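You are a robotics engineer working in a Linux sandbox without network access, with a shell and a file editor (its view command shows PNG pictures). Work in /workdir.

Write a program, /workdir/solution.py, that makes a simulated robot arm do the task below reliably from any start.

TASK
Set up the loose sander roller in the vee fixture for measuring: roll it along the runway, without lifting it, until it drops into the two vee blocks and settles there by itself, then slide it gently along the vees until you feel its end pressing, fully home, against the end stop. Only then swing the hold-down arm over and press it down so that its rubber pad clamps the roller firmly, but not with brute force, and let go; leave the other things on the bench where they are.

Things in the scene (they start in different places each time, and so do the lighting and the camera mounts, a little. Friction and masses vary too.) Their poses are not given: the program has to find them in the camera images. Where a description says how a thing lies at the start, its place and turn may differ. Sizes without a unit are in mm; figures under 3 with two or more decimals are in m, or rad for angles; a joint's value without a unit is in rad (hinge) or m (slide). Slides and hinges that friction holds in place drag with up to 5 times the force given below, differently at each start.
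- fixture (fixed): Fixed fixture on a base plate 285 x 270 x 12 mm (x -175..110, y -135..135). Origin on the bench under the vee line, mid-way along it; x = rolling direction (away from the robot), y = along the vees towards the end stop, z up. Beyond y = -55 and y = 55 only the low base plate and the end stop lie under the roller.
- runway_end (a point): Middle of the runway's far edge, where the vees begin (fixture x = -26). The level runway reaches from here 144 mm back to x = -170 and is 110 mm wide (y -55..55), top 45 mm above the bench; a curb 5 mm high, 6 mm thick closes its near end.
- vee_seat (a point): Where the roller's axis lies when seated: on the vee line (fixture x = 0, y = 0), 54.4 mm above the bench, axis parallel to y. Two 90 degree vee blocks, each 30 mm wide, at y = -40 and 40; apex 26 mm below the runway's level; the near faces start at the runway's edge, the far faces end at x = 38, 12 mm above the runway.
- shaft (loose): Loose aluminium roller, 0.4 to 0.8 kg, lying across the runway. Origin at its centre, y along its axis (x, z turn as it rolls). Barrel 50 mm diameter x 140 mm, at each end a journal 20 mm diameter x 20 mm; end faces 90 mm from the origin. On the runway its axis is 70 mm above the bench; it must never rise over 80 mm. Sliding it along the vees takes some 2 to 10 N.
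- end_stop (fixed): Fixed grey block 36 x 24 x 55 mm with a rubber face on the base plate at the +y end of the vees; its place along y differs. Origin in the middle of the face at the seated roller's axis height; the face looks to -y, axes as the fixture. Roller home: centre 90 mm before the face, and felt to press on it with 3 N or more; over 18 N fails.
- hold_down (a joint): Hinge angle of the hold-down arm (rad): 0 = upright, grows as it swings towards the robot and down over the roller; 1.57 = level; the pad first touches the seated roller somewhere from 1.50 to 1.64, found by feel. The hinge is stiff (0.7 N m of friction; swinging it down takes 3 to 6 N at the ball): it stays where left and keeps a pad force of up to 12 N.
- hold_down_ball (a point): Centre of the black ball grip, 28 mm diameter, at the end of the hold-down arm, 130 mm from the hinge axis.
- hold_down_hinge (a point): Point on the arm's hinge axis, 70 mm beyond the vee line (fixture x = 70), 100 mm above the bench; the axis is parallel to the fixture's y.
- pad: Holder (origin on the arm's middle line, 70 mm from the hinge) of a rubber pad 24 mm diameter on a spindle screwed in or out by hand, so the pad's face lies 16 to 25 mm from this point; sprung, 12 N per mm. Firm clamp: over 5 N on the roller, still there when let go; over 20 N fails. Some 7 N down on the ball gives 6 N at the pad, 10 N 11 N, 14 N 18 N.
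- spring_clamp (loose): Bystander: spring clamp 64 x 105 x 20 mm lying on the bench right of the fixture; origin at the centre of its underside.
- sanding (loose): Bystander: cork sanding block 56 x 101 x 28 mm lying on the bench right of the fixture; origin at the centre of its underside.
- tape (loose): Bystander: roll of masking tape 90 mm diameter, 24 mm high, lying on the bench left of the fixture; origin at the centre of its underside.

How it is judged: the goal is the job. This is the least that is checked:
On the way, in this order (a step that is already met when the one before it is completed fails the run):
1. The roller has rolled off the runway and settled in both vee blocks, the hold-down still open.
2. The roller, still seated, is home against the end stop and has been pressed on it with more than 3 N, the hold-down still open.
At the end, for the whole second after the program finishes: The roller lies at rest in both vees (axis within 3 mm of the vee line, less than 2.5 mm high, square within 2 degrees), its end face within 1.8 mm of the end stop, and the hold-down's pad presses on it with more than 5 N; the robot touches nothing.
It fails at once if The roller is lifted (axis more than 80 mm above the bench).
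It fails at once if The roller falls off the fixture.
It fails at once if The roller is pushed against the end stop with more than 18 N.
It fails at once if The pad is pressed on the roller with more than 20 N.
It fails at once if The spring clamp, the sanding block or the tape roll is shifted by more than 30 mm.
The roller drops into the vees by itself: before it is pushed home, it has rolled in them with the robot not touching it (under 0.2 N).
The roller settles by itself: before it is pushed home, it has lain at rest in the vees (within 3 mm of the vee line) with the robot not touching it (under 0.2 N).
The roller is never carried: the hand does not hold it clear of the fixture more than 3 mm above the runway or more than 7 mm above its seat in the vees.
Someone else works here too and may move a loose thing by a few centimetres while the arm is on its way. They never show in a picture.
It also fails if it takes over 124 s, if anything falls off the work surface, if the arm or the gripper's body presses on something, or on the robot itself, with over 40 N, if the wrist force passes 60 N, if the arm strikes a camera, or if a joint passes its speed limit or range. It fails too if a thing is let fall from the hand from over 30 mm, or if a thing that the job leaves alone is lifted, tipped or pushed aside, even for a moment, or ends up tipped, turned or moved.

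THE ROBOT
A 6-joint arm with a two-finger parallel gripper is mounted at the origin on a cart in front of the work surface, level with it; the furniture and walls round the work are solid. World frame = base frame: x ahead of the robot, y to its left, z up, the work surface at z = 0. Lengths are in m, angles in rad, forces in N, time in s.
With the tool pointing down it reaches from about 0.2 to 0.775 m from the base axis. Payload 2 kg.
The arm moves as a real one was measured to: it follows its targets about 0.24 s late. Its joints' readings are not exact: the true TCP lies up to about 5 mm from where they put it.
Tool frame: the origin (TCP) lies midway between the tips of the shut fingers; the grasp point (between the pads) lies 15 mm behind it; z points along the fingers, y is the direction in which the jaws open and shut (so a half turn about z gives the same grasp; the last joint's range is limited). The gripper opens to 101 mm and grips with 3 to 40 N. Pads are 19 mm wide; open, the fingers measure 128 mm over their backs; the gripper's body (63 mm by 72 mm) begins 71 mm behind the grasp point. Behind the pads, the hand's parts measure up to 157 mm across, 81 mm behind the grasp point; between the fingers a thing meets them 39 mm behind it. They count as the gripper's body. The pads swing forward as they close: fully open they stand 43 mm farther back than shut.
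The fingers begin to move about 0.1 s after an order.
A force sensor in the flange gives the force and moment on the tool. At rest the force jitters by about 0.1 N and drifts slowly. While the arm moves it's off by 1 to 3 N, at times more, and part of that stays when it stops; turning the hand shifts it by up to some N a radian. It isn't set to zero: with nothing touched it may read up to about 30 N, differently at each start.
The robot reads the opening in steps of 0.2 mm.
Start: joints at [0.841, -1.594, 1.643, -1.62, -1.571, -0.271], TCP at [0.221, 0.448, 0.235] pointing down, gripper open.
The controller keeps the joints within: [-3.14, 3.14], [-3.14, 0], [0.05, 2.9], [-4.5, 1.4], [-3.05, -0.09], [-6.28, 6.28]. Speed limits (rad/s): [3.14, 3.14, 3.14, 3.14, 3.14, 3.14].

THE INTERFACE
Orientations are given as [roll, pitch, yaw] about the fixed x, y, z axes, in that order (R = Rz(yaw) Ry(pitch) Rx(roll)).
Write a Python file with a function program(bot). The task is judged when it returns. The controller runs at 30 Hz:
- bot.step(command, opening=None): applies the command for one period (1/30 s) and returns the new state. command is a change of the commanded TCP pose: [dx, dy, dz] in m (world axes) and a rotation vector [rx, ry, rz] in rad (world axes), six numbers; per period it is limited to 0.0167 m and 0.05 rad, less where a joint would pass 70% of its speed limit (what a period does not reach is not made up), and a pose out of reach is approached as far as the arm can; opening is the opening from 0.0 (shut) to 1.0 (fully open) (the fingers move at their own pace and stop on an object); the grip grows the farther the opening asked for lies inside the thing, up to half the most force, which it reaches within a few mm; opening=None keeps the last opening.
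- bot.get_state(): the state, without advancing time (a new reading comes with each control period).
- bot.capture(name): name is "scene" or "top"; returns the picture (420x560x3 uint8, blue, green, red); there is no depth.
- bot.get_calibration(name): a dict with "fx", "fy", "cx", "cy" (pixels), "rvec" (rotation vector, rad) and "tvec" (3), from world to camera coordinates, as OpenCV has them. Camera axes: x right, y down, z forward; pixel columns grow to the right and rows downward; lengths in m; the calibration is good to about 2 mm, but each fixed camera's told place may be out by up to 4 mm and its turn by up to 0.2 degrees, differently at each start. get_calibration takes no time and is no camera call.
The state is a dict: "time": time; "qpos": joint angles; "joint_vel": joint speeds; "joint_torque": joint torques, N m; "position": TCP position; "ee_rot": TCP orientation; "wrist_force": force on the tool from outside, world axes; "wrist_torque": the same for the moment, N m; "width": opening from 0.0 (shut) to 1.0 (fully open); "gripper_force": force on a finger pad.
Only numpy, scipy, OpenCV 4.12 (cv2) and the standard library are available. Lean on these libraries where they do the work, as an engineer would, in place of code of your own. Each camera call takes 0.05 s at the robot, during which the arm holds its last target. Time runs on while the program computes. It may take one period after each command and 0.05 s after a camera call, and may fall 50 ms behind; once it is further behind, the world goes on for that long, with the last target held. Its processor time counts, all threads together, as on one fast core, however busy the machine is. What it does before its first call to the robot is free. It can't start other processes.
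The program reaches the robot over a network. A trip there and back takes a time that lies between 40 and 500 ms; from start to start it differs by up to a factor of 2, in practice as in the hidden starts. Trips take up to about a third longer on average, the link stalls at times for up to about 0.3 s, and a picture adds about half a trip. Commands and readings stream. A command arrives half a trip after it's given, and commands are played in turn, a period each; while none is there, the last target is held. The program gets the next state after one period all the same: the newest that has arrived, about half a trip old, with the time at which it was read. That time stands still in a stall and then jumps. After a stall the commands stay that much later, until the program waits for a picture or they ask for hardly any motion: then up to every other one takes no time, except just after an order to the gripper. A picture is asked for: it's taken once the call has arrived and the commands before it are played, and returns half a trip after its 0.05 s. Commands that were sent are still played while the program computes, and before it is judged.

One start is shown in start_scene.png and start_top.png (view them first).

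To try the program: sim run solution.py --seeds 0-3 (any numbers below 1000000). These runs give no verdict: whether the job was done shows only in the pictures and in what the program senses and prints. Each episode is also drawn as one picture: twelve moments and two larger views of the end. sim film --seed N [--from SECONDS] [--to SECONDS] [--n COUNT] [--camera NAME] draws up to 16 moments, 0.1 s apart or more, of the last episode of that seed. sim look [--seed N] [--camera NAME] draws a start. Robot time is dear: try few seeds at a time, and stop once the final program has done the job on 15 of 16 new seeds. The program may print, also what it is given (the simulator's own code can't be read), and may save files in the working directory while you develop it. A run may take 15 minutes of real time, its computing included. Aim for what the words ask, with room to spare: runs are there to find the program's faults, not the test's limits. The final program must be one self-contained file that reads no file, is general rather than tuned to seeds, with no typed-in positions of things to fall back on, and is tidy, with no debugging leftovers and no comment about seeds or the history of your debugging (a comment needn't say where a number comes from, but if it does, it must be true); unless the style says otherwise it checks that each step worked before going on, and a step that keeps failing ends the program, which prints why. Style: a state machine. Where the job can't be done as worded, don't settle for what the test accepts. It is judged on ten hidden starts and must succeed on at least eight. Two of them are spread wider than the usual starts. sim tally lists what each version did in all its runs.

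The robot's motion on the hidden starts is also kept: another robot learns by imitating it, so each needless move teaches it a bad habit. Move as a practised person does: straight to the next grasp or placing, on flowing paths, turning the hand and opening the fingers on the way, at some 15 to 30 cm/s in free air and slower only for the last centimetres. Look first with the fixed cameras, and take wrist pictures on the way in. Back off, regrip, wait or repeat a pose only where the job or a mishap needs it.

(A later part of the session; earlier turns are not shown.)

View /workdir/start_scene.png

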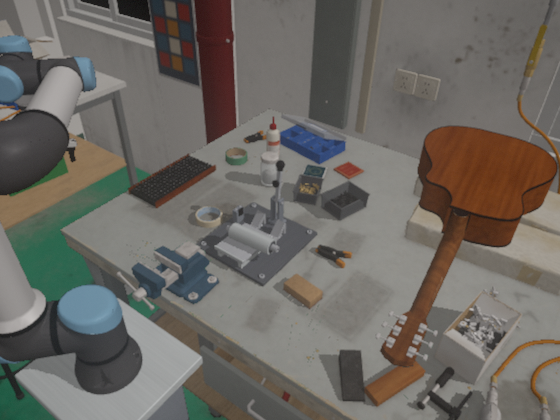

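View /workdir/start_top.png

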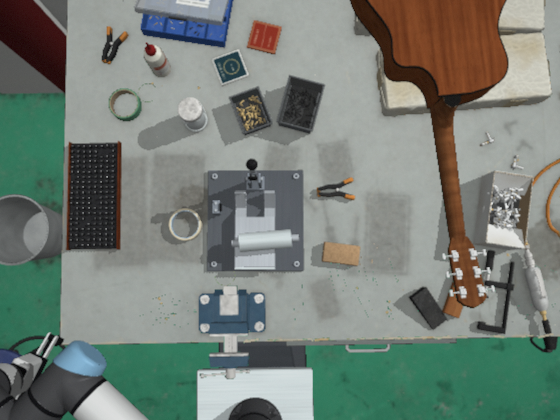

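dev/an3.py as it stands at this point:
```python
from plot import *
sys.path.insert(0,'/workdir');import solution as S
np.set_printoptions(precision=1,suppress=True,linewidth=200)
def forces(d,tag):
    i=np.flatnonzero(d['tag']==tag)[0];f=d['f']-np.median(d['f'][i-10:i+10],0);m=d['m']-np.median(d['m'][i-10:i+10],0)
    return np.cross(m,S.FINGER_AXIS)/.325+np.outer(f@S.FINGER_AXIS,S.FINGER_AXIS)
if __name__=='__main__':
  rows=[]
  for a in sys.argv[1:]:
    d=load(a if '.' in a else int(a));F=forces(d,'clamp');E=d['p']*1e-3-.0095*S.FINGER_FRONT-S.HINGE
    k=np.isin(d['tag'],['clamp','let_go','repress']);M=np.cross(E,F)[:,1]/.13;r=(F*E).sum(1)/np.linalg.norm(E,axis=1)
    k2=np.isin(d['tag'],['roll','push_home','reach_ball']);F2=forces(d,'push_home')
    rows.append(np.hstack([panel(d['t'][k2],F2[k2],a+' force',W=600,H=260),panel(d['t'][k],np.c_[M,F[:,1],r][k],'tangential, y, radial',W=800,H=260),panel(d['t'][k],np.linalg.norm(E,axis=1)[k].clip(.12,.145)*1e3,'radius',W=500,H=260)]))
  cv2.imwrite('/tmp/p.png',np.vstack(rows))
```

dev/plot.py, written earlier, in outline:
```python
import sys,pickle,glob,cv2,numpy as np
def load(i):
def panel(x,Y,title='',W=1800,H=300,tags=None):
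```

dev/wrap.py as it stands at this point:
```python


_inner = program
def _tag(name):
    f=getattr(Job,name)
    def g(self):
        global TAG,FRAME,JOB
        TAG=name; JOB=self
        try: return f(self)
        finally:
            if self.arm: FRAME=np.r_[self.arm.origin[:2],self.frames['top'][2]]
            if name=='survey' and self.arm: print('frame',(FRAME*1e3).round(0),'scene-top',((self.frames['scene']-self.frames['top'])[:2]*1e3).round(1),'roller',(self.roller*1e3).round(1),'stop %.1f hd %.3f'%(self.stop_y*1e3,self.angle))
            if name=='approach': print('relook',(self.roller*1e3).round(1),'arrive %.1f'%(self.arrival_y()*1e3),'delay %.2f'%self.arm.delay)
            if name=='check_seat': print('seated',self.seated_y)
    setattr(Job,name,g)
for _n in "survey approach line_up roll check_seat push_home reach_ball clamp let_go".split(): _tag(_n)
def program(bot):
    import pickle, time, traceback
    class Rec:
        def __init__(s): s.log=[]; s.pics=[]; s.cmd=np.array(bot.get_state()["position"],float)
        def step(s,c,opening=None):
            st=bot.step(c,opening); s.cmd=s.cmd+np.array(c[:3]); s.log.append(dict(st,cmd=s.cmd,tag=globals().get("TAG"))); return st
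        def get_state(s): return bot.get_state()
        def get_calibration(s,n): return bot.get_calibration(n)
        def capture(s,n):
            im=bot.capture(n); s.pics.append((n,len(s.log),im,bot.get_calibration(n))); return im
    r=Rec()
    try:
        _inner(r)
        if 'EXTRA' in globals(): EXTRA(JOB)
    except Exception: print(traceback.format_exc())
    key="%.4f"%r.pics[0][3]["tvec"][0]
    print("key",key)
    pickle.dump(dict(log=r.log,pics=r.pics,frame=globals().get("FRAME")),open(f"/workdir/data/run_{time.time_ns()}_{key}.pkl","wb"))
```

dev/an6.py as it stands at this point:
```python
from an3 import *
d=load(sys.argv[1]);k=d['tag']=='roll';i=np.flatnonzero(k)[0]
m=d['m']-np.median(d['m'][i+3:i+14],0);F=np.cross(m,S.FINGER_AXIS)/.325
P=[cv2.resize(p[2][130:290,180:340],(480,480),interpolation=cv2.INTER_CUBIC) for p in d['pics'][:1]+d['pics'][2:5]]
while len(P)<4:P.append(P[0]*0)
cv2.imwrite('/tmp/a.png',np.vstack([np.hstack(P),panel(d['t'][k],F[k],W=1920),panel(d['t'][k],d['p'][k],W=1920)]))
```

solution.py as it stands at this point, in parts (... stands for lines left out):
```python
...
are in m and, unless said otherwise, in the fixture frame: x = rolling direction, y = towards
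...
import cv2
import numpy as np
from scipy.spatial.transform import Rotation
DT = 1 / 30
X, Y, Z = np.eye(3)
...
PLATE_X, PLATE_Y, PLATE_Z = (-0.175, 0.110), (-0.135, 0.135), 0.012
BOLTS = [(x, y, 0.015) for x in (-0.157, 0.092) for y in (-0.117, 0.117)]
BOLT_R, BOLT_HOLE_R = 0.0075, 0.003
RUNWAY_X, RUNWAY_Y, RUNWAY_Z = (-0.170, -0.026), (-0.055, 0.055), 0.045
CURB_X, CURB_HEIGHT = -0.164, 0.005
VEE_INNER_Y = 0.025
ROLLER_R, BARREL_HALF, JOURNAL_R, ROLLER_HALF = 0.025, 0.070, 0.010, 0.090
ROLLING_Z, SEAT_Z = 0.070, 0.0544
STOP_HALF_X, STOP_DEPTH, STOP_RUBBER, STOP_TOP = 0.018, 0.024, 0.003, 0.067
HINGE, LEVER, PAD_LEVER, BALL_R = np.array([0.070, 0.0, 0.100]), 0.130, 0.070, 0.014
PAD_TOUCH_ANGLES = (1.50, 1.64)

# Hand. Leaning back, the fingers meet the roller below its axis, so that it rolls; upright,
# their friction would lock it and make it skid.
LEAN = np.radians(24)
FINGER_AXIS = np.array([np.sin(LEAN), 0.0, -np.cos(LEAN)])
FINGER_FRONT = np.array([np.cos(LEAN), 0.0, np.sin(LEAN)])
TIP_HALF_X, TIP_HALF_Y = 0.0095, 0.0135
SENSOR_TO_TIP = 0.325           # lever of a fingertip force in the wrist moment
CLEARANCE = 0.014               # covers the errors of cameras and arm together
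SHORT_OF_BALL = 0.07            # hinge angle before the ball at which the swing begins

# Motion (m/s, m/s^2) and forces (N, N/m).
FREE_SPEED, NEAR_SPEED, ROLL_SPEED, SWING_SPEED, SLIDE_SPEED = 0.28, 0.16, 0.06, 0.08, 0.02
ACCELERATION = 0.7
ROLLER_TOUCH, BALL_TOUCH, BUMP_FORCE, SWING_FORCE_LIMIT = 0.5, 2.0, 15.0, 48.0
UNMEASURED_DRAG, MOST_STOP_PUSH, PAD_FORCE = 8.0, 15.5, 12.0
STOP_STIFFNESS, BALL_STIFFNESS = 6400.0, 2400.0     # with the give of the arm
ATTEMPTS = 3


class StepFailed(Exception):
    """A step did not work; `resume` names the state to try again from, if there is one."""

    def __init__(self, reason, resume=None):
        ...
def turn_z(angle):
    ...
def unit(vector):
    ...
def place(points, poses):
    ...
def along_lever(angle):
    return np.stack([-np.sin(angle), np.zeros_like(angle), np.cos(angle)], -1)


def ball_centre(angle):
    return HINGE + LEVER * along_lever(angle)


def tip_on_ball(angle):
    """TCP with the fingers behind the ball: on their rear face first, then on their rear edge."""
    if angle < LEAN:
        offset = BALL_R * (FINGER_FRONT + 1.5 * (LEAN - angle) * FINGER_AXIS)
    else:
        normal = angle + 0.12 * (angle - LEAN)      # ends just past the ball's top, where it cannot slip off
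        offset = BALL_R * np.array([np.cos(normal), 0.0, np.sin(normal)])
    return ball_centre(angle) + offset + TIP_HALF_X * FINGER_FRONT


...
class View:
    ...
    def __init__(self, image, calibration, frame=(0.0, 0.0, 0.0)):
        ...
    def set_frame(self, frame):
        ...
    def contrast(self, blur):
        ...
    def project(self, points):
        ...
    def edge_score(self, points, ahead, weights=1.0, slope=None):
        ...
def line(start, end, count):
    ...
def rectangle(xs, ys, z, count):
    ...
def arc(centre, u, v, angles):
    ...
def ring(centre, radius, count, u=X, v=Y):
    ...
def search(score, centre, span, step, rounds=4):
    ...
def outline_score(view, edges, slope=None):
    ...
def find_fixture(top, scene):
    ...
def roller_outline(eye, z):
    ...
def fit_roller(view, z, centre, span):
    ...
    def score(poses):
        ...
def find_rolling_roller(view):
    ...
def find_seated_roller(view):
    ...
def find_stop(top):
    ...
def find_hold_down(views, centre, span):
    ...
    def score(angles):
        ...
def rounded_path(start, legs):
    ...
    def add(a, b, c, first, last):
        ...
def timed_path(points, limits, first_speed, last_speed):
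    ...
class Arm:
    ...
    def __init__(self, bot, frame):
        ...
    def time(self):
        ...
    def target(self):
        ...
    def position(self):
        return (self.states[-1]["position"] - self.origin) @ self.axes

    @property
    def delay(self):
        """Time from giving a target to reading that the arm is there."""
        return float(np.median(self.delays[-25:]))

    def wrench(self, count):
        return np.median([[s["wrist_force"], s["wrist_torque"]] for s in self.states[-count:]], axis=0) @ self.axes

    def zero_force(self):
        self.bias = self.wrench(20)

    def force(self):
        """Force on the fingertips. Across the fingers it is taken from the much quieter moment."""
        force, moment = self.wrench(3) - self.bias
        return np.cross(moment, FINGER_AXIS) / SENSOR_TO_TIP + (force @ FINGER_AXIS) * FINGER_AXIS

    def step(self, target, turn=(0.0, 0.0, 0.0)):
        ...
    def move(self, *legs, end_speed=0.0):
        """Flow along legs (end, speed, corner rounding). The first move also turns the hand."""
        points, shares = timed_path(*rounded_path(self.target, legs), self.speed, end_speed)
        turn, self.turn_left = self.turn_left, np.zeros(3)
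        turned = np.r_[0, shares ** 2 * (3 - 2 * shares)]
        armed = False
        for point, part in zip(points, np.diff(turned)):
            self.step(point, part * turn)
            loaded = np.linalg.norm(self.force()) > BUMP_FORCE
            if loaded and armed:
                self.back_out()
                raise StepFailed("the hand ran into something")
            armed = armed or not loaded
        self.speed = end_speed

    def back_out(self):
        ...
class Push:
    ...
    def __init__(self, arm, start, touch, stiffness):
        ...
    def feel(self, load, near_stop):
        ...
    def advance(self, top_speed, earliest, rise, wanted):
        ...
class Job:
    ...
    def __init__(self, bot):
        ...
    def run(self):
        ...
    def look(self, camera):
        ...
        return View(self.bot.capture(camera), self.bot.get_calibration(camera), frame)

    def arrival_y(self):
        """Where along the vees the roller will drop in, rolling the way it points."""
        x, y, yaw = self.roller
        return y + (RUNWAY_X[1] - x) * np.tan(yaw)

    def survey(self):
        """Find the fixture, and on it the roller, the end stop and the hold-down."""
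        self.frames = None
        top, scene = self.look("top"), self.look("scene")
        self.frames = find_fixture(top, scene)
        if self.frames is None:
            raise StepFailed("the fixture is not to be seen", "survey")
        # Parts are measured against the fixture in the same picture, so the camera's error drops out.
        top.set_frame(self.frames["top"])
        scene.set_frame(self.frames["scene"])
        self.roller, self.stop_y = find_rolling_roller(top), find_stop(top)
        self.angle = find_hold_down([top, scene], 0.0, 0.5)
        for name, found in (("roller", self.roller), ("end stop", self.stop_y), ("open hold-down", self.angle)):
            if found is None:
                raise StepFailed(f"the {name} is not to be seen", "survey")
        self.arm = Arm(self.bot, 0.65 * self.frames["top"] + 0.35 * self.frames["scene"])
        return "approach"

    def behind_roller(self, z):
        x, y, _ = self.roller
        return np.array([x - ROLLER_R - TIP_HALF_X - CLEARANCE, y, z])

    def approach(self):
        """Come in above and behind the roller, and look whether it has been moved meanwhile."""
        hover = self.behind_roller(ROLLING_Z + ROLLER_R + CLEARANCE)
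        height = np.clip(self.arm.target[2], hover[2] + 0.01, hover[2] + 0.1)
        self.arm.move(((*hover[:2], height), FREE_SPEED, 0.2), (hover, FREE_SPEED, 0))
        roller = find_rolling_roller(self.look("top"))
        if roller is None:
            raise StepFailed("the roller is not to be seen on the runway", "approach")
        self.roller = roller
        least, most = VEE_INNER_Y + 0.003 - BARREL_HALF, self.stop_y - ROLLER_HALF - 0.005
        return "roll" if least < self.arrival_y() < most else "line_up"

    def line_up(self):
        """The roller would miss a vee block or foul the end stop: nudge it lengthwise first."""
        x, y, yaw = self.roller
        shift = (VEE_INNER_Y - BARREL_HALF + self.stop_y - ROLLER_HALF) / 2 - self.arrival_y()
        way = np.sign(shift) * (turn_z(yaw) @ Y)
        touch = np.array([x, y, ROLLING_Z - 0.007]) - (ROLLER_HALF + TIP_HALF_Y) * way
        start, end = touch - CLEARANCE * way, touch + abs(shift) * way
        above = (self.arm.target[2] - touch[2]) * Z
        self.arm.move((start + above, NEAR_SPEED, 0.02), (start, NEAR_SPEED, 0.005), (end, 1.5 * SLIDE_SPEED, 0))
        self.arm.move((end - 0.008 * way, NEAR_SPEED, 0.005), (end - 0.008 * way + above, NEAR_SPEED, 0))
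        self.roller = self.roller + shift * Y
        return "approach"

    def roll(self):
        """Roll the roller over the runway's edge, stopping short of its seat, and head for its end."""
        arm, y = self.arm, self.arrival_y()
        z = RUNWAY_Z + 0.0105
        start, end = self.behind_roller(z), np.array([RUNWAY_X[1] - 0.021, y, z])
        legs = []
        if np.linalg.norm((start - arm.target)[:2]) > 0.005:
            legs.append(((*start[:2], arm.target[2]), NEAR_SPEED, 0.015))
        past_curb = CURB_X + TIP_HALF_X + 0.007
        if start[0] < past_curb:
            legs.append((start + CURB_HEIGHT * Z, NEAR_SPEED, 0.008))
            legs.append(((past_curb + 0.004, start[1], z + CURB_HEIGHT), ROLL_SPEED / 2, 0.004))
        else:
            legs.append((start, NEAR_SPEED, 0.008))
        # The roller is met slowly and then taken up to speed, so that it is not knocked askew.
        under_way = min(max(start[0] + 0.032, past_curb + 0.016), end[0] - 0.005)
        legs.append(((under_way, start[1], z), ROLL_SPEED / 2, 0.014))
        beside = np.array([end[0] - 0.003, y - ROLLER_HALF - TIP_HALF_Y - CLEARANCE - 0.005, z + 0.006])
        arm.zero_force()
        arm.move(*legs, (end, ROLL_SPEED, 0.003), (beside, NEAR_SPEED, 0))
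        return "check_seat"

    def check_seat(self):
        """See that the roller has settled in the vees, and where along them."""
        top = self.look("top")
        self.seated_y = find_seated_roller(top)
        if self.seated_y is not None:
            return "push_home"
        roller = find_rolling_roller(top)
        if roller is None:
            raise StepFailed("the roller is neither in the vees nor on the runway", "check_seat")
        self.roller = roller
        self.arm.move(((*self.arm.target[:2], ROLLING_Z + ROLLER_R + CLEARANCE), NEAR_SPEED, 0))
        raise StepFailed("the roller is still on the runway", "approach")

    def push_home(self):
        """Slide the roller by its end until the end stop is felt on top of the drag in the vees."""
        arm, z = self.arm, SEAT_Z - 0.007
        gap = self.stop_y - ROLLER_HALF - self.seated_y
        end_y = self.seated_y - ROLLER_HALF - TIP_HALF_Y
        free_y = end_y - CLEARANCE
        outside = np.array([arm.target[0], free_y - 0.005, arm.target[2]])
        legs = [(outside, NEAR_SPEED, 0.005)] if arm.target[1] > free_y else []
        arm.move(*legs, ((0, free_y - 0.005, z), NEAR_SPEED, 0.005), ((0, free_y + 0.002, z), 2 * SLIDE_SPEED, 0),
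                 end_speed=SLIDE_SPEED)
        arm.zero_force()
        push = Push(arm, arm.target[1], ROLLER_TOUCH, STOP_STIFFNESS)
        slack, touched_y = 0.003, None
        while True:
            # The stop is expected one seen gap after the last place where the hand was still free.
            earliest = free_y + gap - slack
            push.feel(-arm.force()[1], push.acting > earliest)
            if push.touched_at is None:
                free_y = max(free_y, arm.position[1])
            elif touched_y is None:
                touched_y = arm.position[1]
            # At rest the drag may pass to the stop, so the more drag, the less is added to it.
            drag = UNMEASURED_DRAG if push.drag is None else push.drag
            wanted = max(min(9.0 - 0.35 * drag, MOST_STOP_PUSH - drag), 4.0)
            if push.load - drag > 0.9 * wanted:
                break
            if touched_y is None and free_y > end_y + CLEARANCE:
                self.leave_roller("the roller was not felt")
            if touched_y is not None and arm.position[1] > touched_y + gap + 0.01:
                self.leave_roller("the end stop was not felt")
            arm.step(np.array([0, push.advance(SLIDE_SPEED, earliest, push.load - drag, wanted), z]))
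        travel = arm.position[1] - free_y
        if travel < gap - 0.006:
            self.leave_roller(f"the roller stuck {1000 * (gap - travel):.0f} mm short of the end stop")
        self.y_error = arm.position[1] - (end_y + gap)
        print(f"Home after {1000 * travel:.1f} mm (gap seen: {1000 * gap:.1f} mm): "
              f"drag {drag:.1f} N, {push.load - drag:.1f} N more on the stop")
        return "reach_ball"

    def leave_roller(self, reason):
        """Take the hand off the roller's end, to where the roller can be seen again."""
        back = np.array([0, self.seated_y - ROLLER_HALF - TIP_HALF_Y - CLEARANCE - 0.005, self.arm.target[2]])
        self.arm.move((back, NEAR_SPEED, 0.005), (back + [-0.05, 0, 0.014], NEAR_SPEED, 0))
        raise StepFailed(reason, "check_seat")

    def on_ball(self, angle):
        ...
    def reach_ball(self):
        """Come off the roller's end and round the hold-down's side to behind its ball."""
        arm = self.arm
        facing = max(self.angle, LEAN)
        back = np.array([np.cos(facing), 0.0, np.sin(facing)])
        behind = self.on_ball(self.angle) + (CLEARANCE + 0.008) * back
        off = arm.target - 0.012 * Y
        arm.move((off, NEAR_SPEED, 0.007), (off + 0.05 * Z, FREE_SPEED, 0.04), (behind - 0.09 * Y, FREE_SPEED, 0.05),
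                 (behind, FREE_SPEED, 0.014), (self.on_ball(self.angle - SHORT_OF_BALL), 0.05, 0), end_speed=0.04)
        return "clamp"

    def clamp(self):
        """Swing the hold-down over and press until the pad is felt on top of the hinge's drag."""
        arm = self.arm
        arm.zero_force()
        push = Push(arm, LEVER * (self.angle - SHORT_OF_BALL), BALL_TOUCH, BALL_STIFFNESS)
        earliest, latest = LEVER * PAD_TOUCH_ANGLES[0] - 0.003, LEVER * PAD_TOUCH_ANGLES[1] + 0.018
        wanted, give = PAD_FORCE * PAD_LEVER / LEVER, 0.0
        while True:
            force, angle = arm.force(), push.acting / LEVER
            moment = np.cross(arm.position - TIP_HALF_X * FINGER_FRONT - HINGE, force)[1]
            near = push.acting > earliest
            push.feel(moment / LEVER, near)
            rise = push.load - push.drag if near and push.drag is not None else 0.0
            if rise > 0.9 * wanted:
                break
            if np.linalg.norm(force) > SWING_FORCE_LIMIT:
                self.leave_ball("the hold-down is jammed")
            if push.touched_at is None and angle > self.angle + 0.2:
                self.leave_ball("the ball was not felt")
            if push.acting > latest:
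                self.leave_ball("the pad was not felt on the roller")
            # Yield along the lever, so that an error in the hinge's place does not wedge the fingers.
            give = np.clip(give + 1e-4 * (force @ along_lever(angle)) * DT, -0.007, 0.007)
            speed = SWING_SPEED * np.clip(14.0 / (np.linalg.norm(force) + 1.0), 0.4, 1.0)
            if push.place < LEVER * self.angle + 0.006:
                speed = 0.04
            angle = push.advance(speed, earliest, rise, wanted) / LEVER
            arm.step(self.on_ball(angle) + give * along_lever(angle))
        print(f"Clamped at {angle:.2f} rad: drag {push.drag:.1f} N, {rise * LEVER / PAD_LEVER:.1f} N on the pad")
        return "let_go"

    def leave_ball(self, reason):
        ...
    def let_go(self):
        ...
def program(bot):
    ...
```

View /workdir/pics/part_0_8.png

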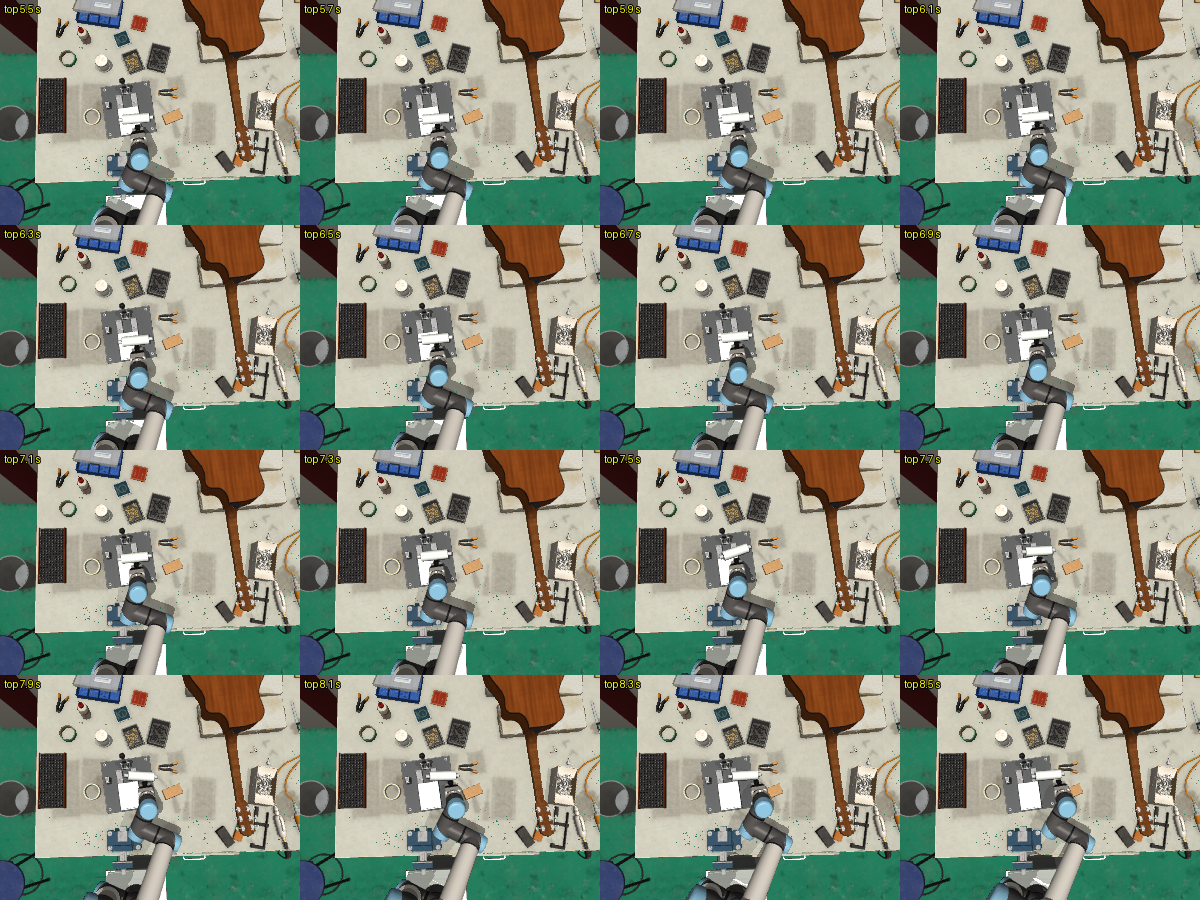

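```bash
cd /workdir; python3 - <<'E'
s=open('solution.py').read()
def rep(a,b):
    global s
    assert s.count(a)==1,a
    s=s.replace(a,b)
rep("""        armed = False
""","""        limit = BUMP_FORCE + np.linalg.norm(self.force())
""")
rep("""            loaded = np.linalg.norm(self.force()) > BUMP_FORCE
            if loaded and armed:
""","""            if np.linalg.norm(self.force()) > limit:
""")
rep("            armed = armed or not loaded\n","")
rep("SHORT_OF_BALL = 0.07 ","HOVER_Z = ROLLING_Z + ROLLER_R + CLEARANCE\nPUSHING_Z = RUNWAY_Z + 0.0105\nPAST_CURB = CURB_X + TIP_HALF_X + 0.007\nSHORT_OF_BALL = 0.07 ")
rep("""def tip_on_ball(angle):""",'''def tip_on_end(centre, way):
    """TCP with a finger's back on the end face of the roller at `centre`, to push it along `way`."""
    return np.asarray(centre) - (ROLLER_HALF + TIP_HALF_Y) * way + 0.0077 * FINGER_AXIS


def tip_on_ball(angle):''')
rep('''    def survey(self):''','''    def off_course(self):
        """The lengthwise shift the roller needs: none if it will land well on both vees, clear of the stop."""
        least, most = VEE_INNER_Y + 0.015 - BARREL_HALF, self.stop_y - ROLLER_HALF - 0.007
        return 0.0 if least < self.arrival_y() < most else (least + most) / 2 - (self.roller[1] + self.arrival_y()) / 2

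    def behind_roller(self):
        x = self.roller[0] - ROLLER_R - TIP_HALF_X - CLEARANCE
        return np.array([x, self.roller[1], PUSHING_Z + (CURB_HEIGHT if x < PAST_CURB else 0.0)])

    def beyond_end(self, way):
        x, y, yaw = self.roller
        skew = -ROLLER_HALF * np.sin(yaw) * np.cross(Z, way)
        return tip_on_end((x, y, ROLLING_Z), way) + skew - CLEARANCE * way

    def legs_down_to(self, point):
        """Legs that pass over the roller and come down on a point beside it."""
        here, legs = self.arm.target, []
        if np.linalg.norm((point - here)[:2]) > 0.005:
            if here[2] < HOVER_Z - 0.001:
                legs.append(((*here[:2], HOVER_Z), NEAR_SPEED, 0.015))
            legs.append(((*point[:2], HOVER_Z), NEAR_SPEED, 0.015))
        return legs + [(point, NEAR_SPEED, 0.007)]

    def survey(self):''')
a=s.index("    def behind_roller(self, z)");b=s.index("    def check_seat")
s=s[:a]+'''    def approach(self):
        """Come in above the place from which the roller is first pushed."""
        shift = self.off_course()
        x, y, _ = self.beyond_end(np.sign(shift) * Y) if shift else self.behind_roller()
        height = np.clip(self.arm.target[2], HOVER_Z, HOVER_Z + 0.1)
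        self.arm.move(((x, y, height), FREE_SPEED, 0.2), ((x, y, HOVER_Z), FREE_SPEED, 0))
        return "aim"

    def aim(self):
        """Look at the roller again just before touching it: it may have been moved."""
        roller = find_rolling_roller(self.look("top"))
        if roller is None:
            raise StepFailed("the roller is not to be seen on the runway", "aim")
        self.roller = roller
        return "line_up" if self.off_course() else "roll"

    def line_up(self):
        """Nudge the roller lengthwise onto a safe course, and go round its end to behind it."""
        shift = self.off_course()
        way = np.sign(shift) * Y
        start = self.beyond_end(way)
        end = start + (CLEARANCE + abs(shift)) * way
        self.arm.move(*self.legs_down_to(start), (end, 1.5 * SLIDE_SPEED, 0))
        self.roller = self.roller + shift * Y
        behind, off = self.behind_roller() - 0.004 * X, end - 0.008 * way
        self.arm.move((off, NEAR_SPEED, 0.005), ((behind[0], *off[1:]), NEAR_SPEED, 0.025), (behind, NEAR_SPEED, 0))
        return "aim"

    def roll(self):
        """Roll the roller over the runway's edge, stopping short of its seat, and head for its end."""
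        arm, y, start = self.arm, self.arrival_y(), self.behind_roller()
        end = np.array([RUNWAY_X[1] - 0.021, y, PUSHING_Z])
        in_place = arm.target[2] < ROLLING_Z and arm.target[0] < start[0] + CLEARANCE / 2
        legs = [] if in_place else self.legs_down_to(start)
        if min(start[0], arm.target[0]) < PAST_CURB < end[0] and start[2] > PUSHING_Z:
            legs.append(((PAST_CURB + 0.004, *start[1:]), ROLL_SPEED / 2, 0.004))
        # The roller is met slowly and then taken up to speed, so that it is not knocked askew.
        under_way = min(max(start[0] + 0.032, PAST_CURB + 0.016), end[0] - 0.005)
        legs.append(((under_way, start[1], PUSHING_Z), ROLL_SPEED / 2, 0.014))
        arm.zero_force()
        arm.move(*legs, (end, ROLL_SPEED, 0.003), (self.clear_of_seat(y), NEAR_SPEED, 0))
        return "check_seat"

    def clear_of_seat(self, y):
        """A place near the end of the roller seated at y from which the top camera sees all of it."""
        return tip_on_end((0, y, SEAT_Z), Y) + [-0.053, -CLEARANCE - 0.005, 0.014]

'''+s[b:]
rep("        if min(start[0], arm.target[0]) < PAST_CURB < end[0] and start[2] > PUSHING_Z:","        if start[0] < PAST_CURB:")
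rep("""        x = self.roller[0] - ROLLER_R - TIP_HALF_X - CLEARANCE
""","""        x = self.roller[0] - ROLLER_R - TIP_HALF_X - CLEARANCE - spare
""")
rep("def behind_roller(self):","def behind_roller(self, spare=0.0):")
rep("self.behind_roller() - 0.004 * X","self.behind_roller(0.004)")
rep("skew = -ROLLER_HALF * np.sin(yaw) * np.cross(Z, way)","skew = ROLLER_HALF * np.sin(yaw) * np.cross(way, Z)")
rep("((*self.arm.target[:2], ROLLING_Z + ROLLER_R + CLEARANCE), NEAR_SPEED, 0)","((*self.arm.target[:2], HOVER_Z), NEAR_SPEED, 0)")
rep("        arm, z = self.arm, SEAT_Z - 0.007\n","        arm = self.arm\n")
rep("        end_y = self.seated_y - ROLLER_HALF - TIP_HALF_Y\n","        x, end_y, z = tip_on_end((0, self.seated_y, SEAT_Z), Y)\n")
rep("((0, free_y - 0.005, z), NEAR_SPEED, 0.005), ((0, free_y + 0.002, z)","((x, free_y - 0.005, z), NEAR_SPEED, 0.005), ((x, free_y + 0.002, z)")
rep("np.array([0, push.advance(","np.array([x, push.advance(")
rep("""        back = np.array([0, self.seated_y - ROLLER_HALF - TIP_HALF_Y - CLEARANCE - 0.005, self.arm.target[2]])
        self.arm.move((back, NEAR_SPEED, 0.005), (back + [-0.05, 0, 0.014], NEAR_SPEED, 0))
""","""        clear, (x, _, z) = self.clear_of_seat(self.seated_y), self.arm.target
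        self.arm.move(((x, clear[1], z), NEAR_SPEED, 0.005), (clear, NEAR_SPEED, 0))
""")
rep("ATTEMPTS = 3","ATTEMPTS = 4")
open('solution.py','w').write(s)
w=open('dev/wrap.py').read()
w=w.replace("name=='approach'","name=='aim'").replace("survey approach","survey approach aim")
open('dev/wrap.py','w').write(w)
E
python3 -c "
import solution as S,numpy as np
j=S.Job(None);j.roller=np.array([-.1,-.03,.1]);print(j.beyond_end(S.Y),j.beyond_end(-S.Y), S.turn_z(.1)@S.Y*.09)"
python3 dev/mock.py; cat solution.py dev/wrap.py > dev/run.py; sim run dev/run.py --seeds 8-9 | grep -v -e drawn -e printed;  sim run dev/run.py --seeds 5 | grep -v -e drawn -e printed
cat > dev/an7.py <<'E'
from an3 import *
rows=[]
for a in sys.argv[1:]:
    d=load(int(a));k=np.isin(d['tag'],['line_up','roll']);i=np.flatnonzero(k)[0]
    m=d['m']-np.median(d['m'][i+3:i+14],0);F=np.cross(m,S.FINGER_AXIS)/.325
    P=[cv2.resize(p[2][130:300,180:350],(340,340),interpolation=cv2.INTER_CUBIC) for p in d['pics'][2:5]]
    rows.append(np.hstack(P+[np.vstack([panel(d['t'][k],F[k],W=880,H=170),panel(d['t'][k],d['p'][k],W=880,H=170)])]))
cv2.imwrite('/tmp/a.png',np.vstack(rows))
E
cd dev; python3 an7.py -3 -2 -1
```

View /tmp/a.png

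```text
[-0.08788312 -0.1475      0.0629657 ] [-0.10585314  0.0875      0.0629657 ] [-0.00898501  0.08955037  0.        ]
Home after 25.2 mm (gap seen: 23.5 mm): drag 4.0 N, 7.0 N more on the stop
Clamped at 1.60 rad: drag 8.1 N, 11.3 N on the pad
Done: the roller is seated, home and clamped.
21.533333333333335 0.5333333333333332
seed 8: ran (34.47 s, 0.29 s of it while the program computed)
  peaks (forces smoothed over 0.04 s; joint_speed as a share of its limit): {'wrist_N': 13.7, 'joint_speed': 0.25}
    frame [643.  35. 114.] scene-top [7.9 3.1] roller [-94.  -36.  -52.5] stop 89.8 hd -0.050
    relook [-94.  -36.  -52.5] arrive -39.6 delay 0.75
    relook [-94.5 -23.5 -45. ] arrive -26.6 delay 0.59
    seated -0.0285
    Home after 28.0 mm (gap seen: 28.3 mm): drag 0.9 N, 7.8 N more on the stop
    Clamped at 1.65 rad: drag 6.2 N, 11.2 N on the pad
    Done: the roller is seated, home and clamped.
    key -0.0709
seed 9: ran (33.46 s, 0.31 s of it while the program computed)
  peaks (forces smoothed over 0.04 s; joint_speed as a share of its limit): {'wrist_N': 15.68, 'joint_speed': 0.26}
    frame [619.  -4. 110.] scene-top [-2.1  5.4] roller [-73.5 -37.    0. ] stop 97.8 hd -0.115
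    relook [-73.5 -37.    0. ] arrive -37.0 delay 0.50
    relook [-74.  -17.5  -7.5] arrive -17.9 delay 0.47
    seated -0.016
    Home after 24.0 mm (gap seen: 23.8 mm): drag 2.3 N, 7.4 N more on the stop
    Clamped at 1.68 rad: drag 6.1 N, 11.0 N on the pad
    Done: the roller is seated, home and clamped.
    key -0.0657
2 run
seed 5: ran (29.62 s, 0.24 s of it while the program computed)
  peaks (forces smoothed over 0.04 s; joint_speed as a share of its limit): {'wrist_N': 13.58, 'joint_speed': 0.26}
    frame [617.  38. -87.] scene-top [2.1 1.8] roller [-107.5  -37.5   22.5] stop 88.5 hd -0.050
    relook [-107.5  -37.    22.5] arrive -35.2 delay 0.47
    relook [-107.   -25.5   37.5] arrive -22.5 delay 0.43
    seated -0.020999999999999998
    Home after 20.7 mm (gap seen: 19.5 mm): drag 2.2 N, 7.5 N more on the stop
    Clamped at 1.62 rad: drag 6.5 N, 11.0 N on the pad
    Done: the roller is seated, home and clamped.
    key -0.0688
1 run
```

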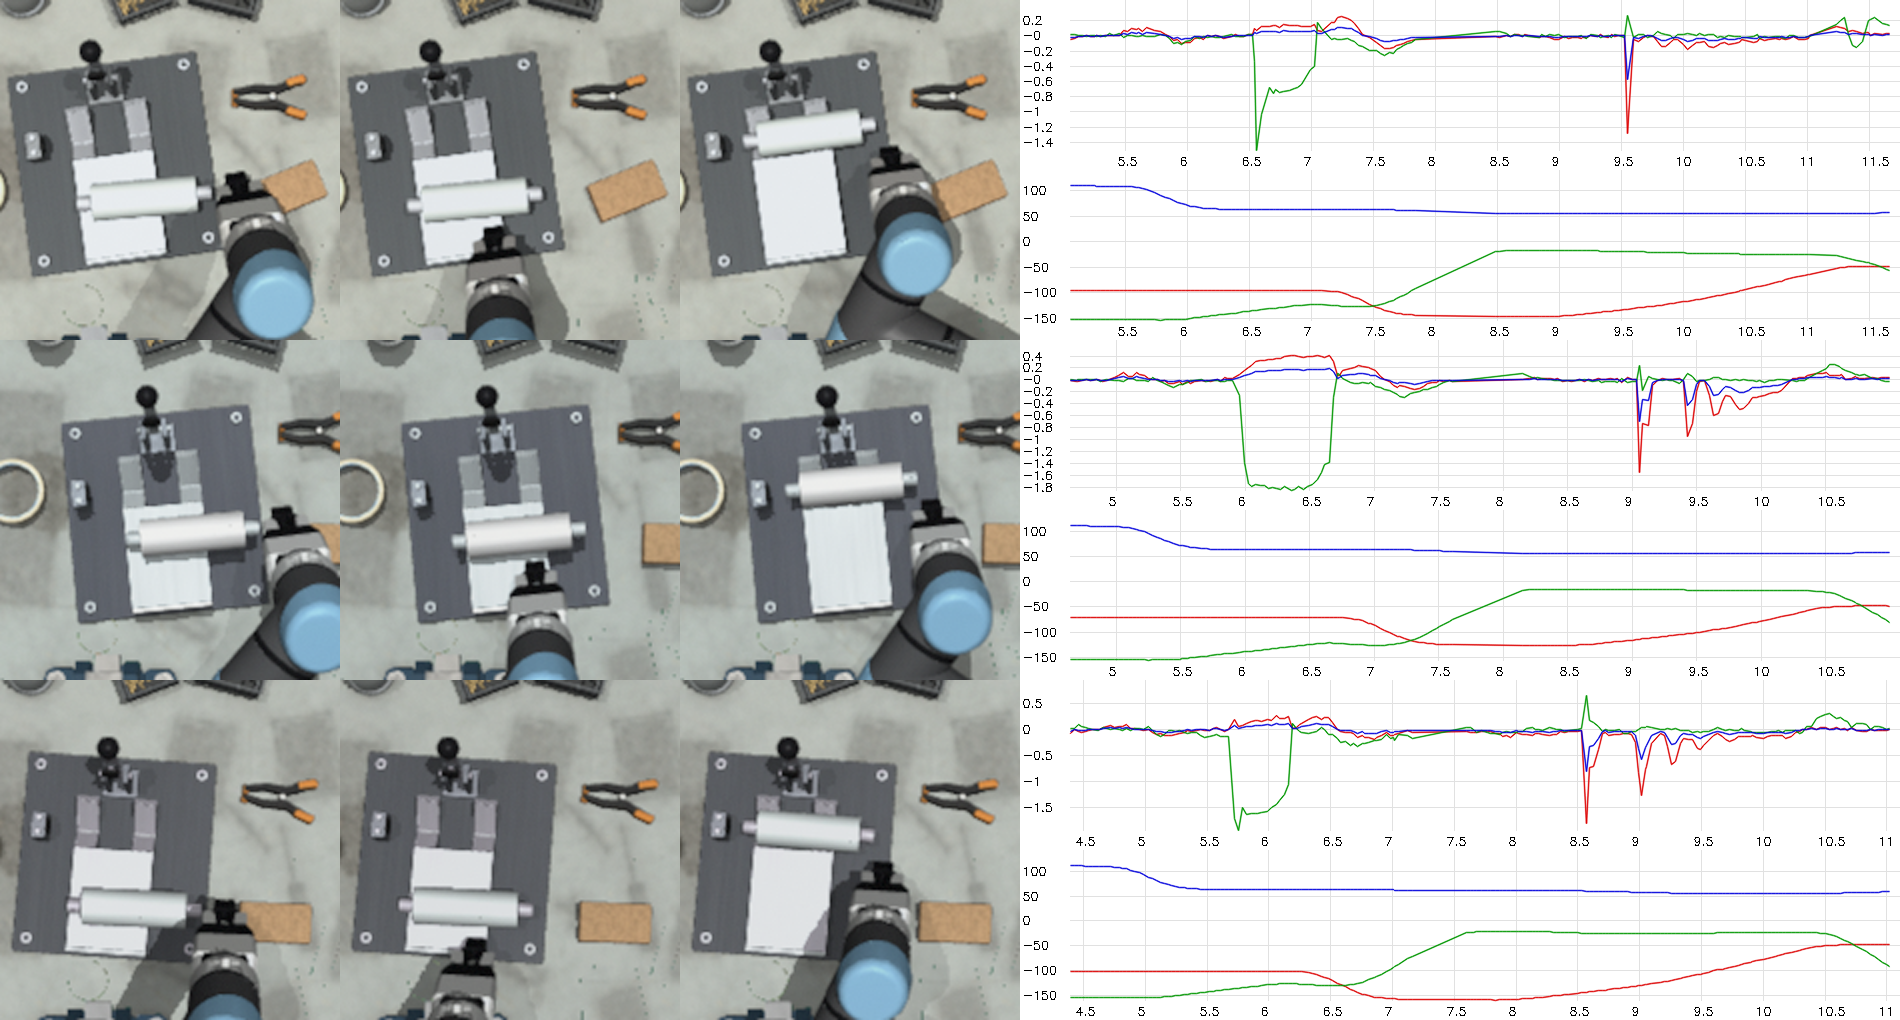

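```bash
cd /workdir; python3 - <<'E'
s=open('solution.py').read()
def rep(a,b):
    global s
    assert s.count(a)==1,a
    s=s.replace(a,b)
rep("(least + most) / 2 - (self.roller[1] + self.arrival_y()) / 2","(least + most) / 2 - self.arrival_y()")
rep("= 0.5, 2.0, 15.0","= 0.3, 2.0, 15.0")
rep("slack, touched_y = 0.003,","slack, touched_y = 0.0035,")
rep("""        return (self.states[-1]["position"] - self.origin) @ self.axes
""","""        return (self.reading("position") - self.origin) @ self.axes
""")
rep("""    def wrench(self, count):
        return np.median([[s["wrist_force"], s["wrist_torque"]] for s in self.states[-count:]], axis=0) @ self.axes
""",'''    def reading(self, key, count=3):
        """Median of the latest readings. Position and force share it, so that they belong together."""
        return np.median([state[key] for state in self.states[-count:]], axis=0)

    def wrench(self, count=3):
        return np.array([self.reading("wrist_force", count), self.reading("wrist_torque", count)]) @ self.axes
''')
rep("self.wrench(3) - self.bias","self.wrench() - self.bias")
rep("limit = BUMP_FORCE + np.linalg.norm(self.force())","limit = np.linalg.norm(self.force()) + BUMP_FORCE * (1 + np.linalg.norm(turn))   # turning shifts the zero")
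rep("""        arm.zero_force()
        arm.move(*legs, (end, ROLL""","""        arm.move(*legs, (end, ROLL""")
rep("""        self.roller = roller
        return "line_up\"""","""        self.roller = roller
        self.arm.zero_force()
        return "line_up\"""")
open('solution.py','w').write(s)
E
cat > dev/inject.py <<'E'
_s=Job.survey
def _survey(self):
    r=_s(self); self.roller=self.roller+[.025,-.02,0]; return r     # as if it had been moved since
Job.survey=_survey
_o=Job.off_course
def _oc(self):
    if TAG in('aim','line_up') and not getattr(self,'nudged',0): return -0.008
    return _o(self)
Job.off_course=_oc
_l=Job.line_up
def _lu(self):
    r=_l(self); self.nudged=1; return r
Job.line_up=_lu
_p=Job.push_home
def _ph(self):
    global tip_on_end
    if getattr(self,'tried',0): return _p(self)
    self.tried=1; real=self.seated_y; self.seated_y-=.035; stop=self.stop_y; self.stop_y-=.035
    try: return _p(self)
    finally: self.stop_y=stop
Job.push_home=_ph
_r=Job.reach_ball
def _rb(self):
    if not hasattr(self,'ye'): self.ye=self.y_error; self.y_error=-.075
    else: self.y_error=self.ye
    return _r(self)
Job.reach_ball=_rb
E
python3 dev/mock.py; cat solution.py dev/wrap.py dev/inject.py > dev/run.py; sim run dev/run.py --seeds 4; python3 dev/plot.py -1
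```

View /tmp/p.png

```text
Home after 25.8 mm (gap seen: 23.5 mm): drag 4.0 N, 7.1 N more on the stop
Clamped at 1.60 rad: drag 8.1 N, 11.2 N on the pad
Done: the roller is seated, home and clamped.
22.533333333333335 0.5666666666666664
seed 4: ran (44.78 s, 0.28 s of it while the program computed)
  peaks (forces smoothed over 0.04 s; joint_speed as a share of its limit): {'wrist_N': 13.55, 'joint_speed': 0.24}
  printed:
    frame [ 620.   89. -173.] scene-top [1.  2.3] roller [-102.  -19.   75.] stop 88.5 hd 0.030
    relook [-102.  -19.   75.] arrive -13.3 delay 0.56
    relook [-102.   -22.5   75. ] arrive -16.8 delay 0.51
    seated -0.017
    'push_home' failed: the roller was not felt
    seated -0.017
    Home after 17.9 mm (gap seen: 15.5 mm): drag 1.7 N, 7.6 N more on the stop
    'clamp' failed: the ball was not felt
    Clamped at 1.62 rad: drag 5.7 N, 11.2 N on the pad
    Done: the roller is seated, home and clamped.
    key -0.0684
seed 4 drawn, picture: /workdir/pics/film_27_4.png
1 run
```

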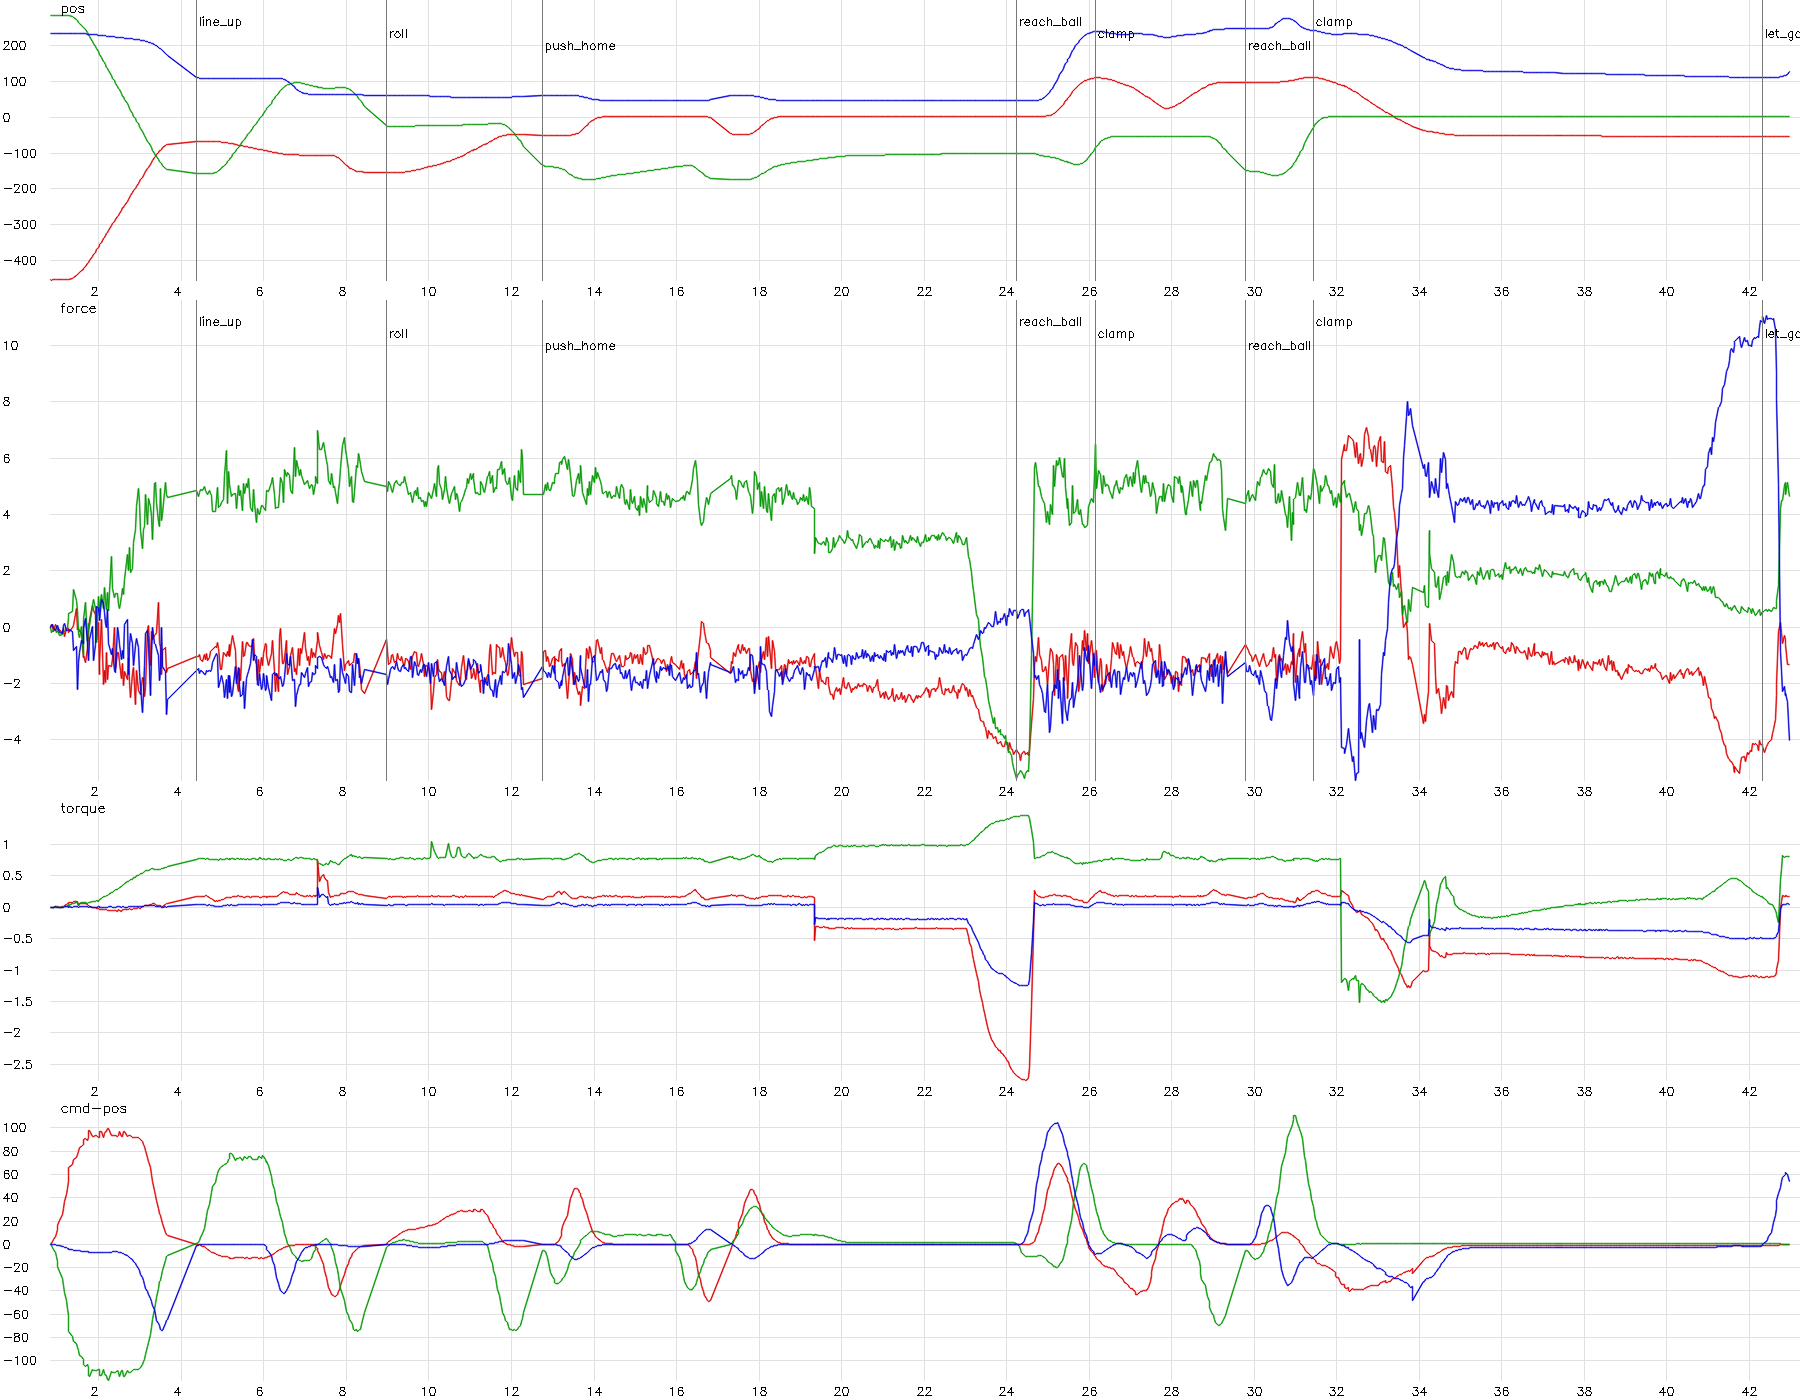

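```bash
cd /workdir; sed -i 's/TIP_HALF_X, TIP_HALF_Y = 0.0095, 0.0135/TIP_HALF_X, TIP_HALF_Y = 0.0095, 0.011/' solution.py
for s in $(seq 300 329); do sim look --seed $s --camera top >/dev/null; done
cd dev; cat > an8.py <<'E'
from plot import *
sys.path.insert(0,'/workdir');from solution import *
np.set_printoptions(precision=1,suppress=True)
bolts=np.hstack([e for b in BOLTS for e in (ring(b,BOLT_R,12),ring(b,BOLT_HOLE_R,6)[::-1])])
seen=set()
for i in range(len(glob.glob('../data/run_*'))):
    P=load(i)['pics'];k=P[0][3]['tvec'][0]
    if k in seen: continue
    seen.add(k);t,s=View(*P[0][2:]),View(*P[1][2:]);fr=find_fixture(t,s)
    g=np.stack(np.meshgrid(np.arange(-18,19)*1e-3,np.arange(-18,19)*1e-3,[0]),-1).reshape(-1,3)+fr['top']
    sc=outline_score(s,bolts)(g);far=np.linalg.norm((g-fr['scene'])[:,:2],axis=1)>.005
    print('scene bolts %.2f rival %.2f'%(sc.max(),sc[far].max()),end=' | ')
print()
cal=P[0][3]
for f in sorted(glob.glob('../pics/look_*.png'),key=lambda f:int(f.split('_')[1][:-4]))[1:]:
    im=cv2.imread(f);t=View(im,cal);fr=find_fixture(t,t)
    if fr is None: print(f,'NO FIXTURE');continue
    b=outline_score(t,bolts)([fr['top']])[0];t.set_frame(fr['top']);r,s=fit_roller(t,ROLLING_Z,(-.084,0,0),(.06,.06,.3))
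    print(f[8:],(fr['top']*1e3).round(),'%.2f'%b,r*1e3,'%.2f'%s,find_stop(t),find_hold_down([t],0,.5))
E
python3 an8.py
```

```text
scene bolts 0.22 rival 0.17 | scene bolts 0.29 rival 0.22 | scene bolts 0.23 rival 0.19 | scene bolts 0.21 rival 0.20 | scene bolts 0.25 rival 0.22 | scene bolts 0.20 rival 0.17 | scene bolts 0.22 rival 0.19 | scene bolts 0.31 rival 0.25 | scene bolts 0.26 rival 0.25 | scene bolts 0.27 rival 0.21 | scene bolts 0.36 rival 0.25 | scene bolts 0.31 rival 0.25 | scene bolts 0.24 rival 0.24 | scene bolts 0.30 rival 0.22 | 
../pics/look_2.png NO FIXTURE
../pics/look_3.png NO FIXTURE
look_4.png [ 568. -128. -229.] 0.51 [-103.   -15.   -22.5] 0.54 0.099 0.015
../pics/look_5.png NO FIXTURE
look_6.png [ 610.  -66. -112.] 0.45 [-110.5  -16.   -37.5] 0.54 0.0985 0.19
look_7.png [607. -53. 137.] 0.48 [-77.5 -27.   37.5] 0.43 0.09325 -0.15
look_8.png [ 661.   -1. -206.] 0.48 [-95.5 -26.   60. ] 0.44 0.08625000000000001 0.1475
../pics/look_9.png NO FIXTURE
look_10.png [ 627. -194.  -65.] 0.59 [-87. -22. -45.] 0.43 0.09125 0.095
../pics/look_11.png NO FIXTURE
../pics/look_12.png NO FIXTURE
look_13.png [606. -80.   5.] 0.25 [-71.5 -16.    0. ] 0.43 0.08775000000000001 0.005
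../pics/look_14.png NO FIXTURE
../pics/look_15.png NO FIXTURE
../pics/look_16.png NO FIXTURE
../pics/look_17.png NO FIXTURE
look_18.png [ 619.  -40. -129.] 0.45 [-80.5 -35.   45. ] 0.39 0.0845 -0.07
../pics/look_19.png NO FIXTURE
../pics/look_20.png NO FIXTURE
../pics/look_21.png NO FIXTURE
../pics/look_22.png NO FIXTURE
look_23.png [655.  77. -51.] 0.28 [-78.  -18.   52.5] 0.57 0.08525 0.0175
../pics/look_24.png NO FIXTURE
look_25.png [615.  38.  68.] 0.47 [-79.5 -28.  -60. ] 0.43 0.08650000000000001 -0.005
../pics/look_26.png NO FIXTURE
look_27.png [ 627. -160. -226.] 0.27 [-83.  -12.5 -67.5] 0.55 0.091 -0.0175
../pics/look_28.png NO FIXTURE
../pics/look_29.png NO FIXTURE
look_30.png [607. -11.  49.] 0.46 [-79.  -29.5 -60. ] 0.43 0.09475 0.14250000000000002
../pics/look_31.png NO FIXTURE
../pics/look_32.png NO FIXTURE
../pics/look_33.png NO FIXTURE
../pics/look_34.png NO FIXTURE
look_35.png [655.  52.  39.] 0.36 [-77.5 -27.5 -15. ] 0.45 0.08475 0.1975
../pics/look_36.png NO FIXTURE
look_37.png [ 622.   18. -156.] 0.43 [-89.  -19.5  30. ] 0.44 0.08725000000000001 0.175
../pics/look_38.png NO FIXTURE
../pics/look_39.png NO FIXTURE
look_40.png [ 645. -115.   41.] 0.40 [-94. -29.  75.] 0.37 0.08625000000000001 -0.1075
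look_41.png [595.  78. 161.] 0.29 [-86.5 -32.5  22.5] 0.43 0.09050000000000001 -0.02
../pics/look_42.png NO FIXTURE
look_43.png [670. -20.  22.] 0.54 [-72.5 -25.  -30. ] 0.43 0.09475 -0.052500000000000005
look_44.png [ 629. -103.  177.] 0.41 [-69.5 -31.5 -37.5] 0.36 0.09575 -0.005
```

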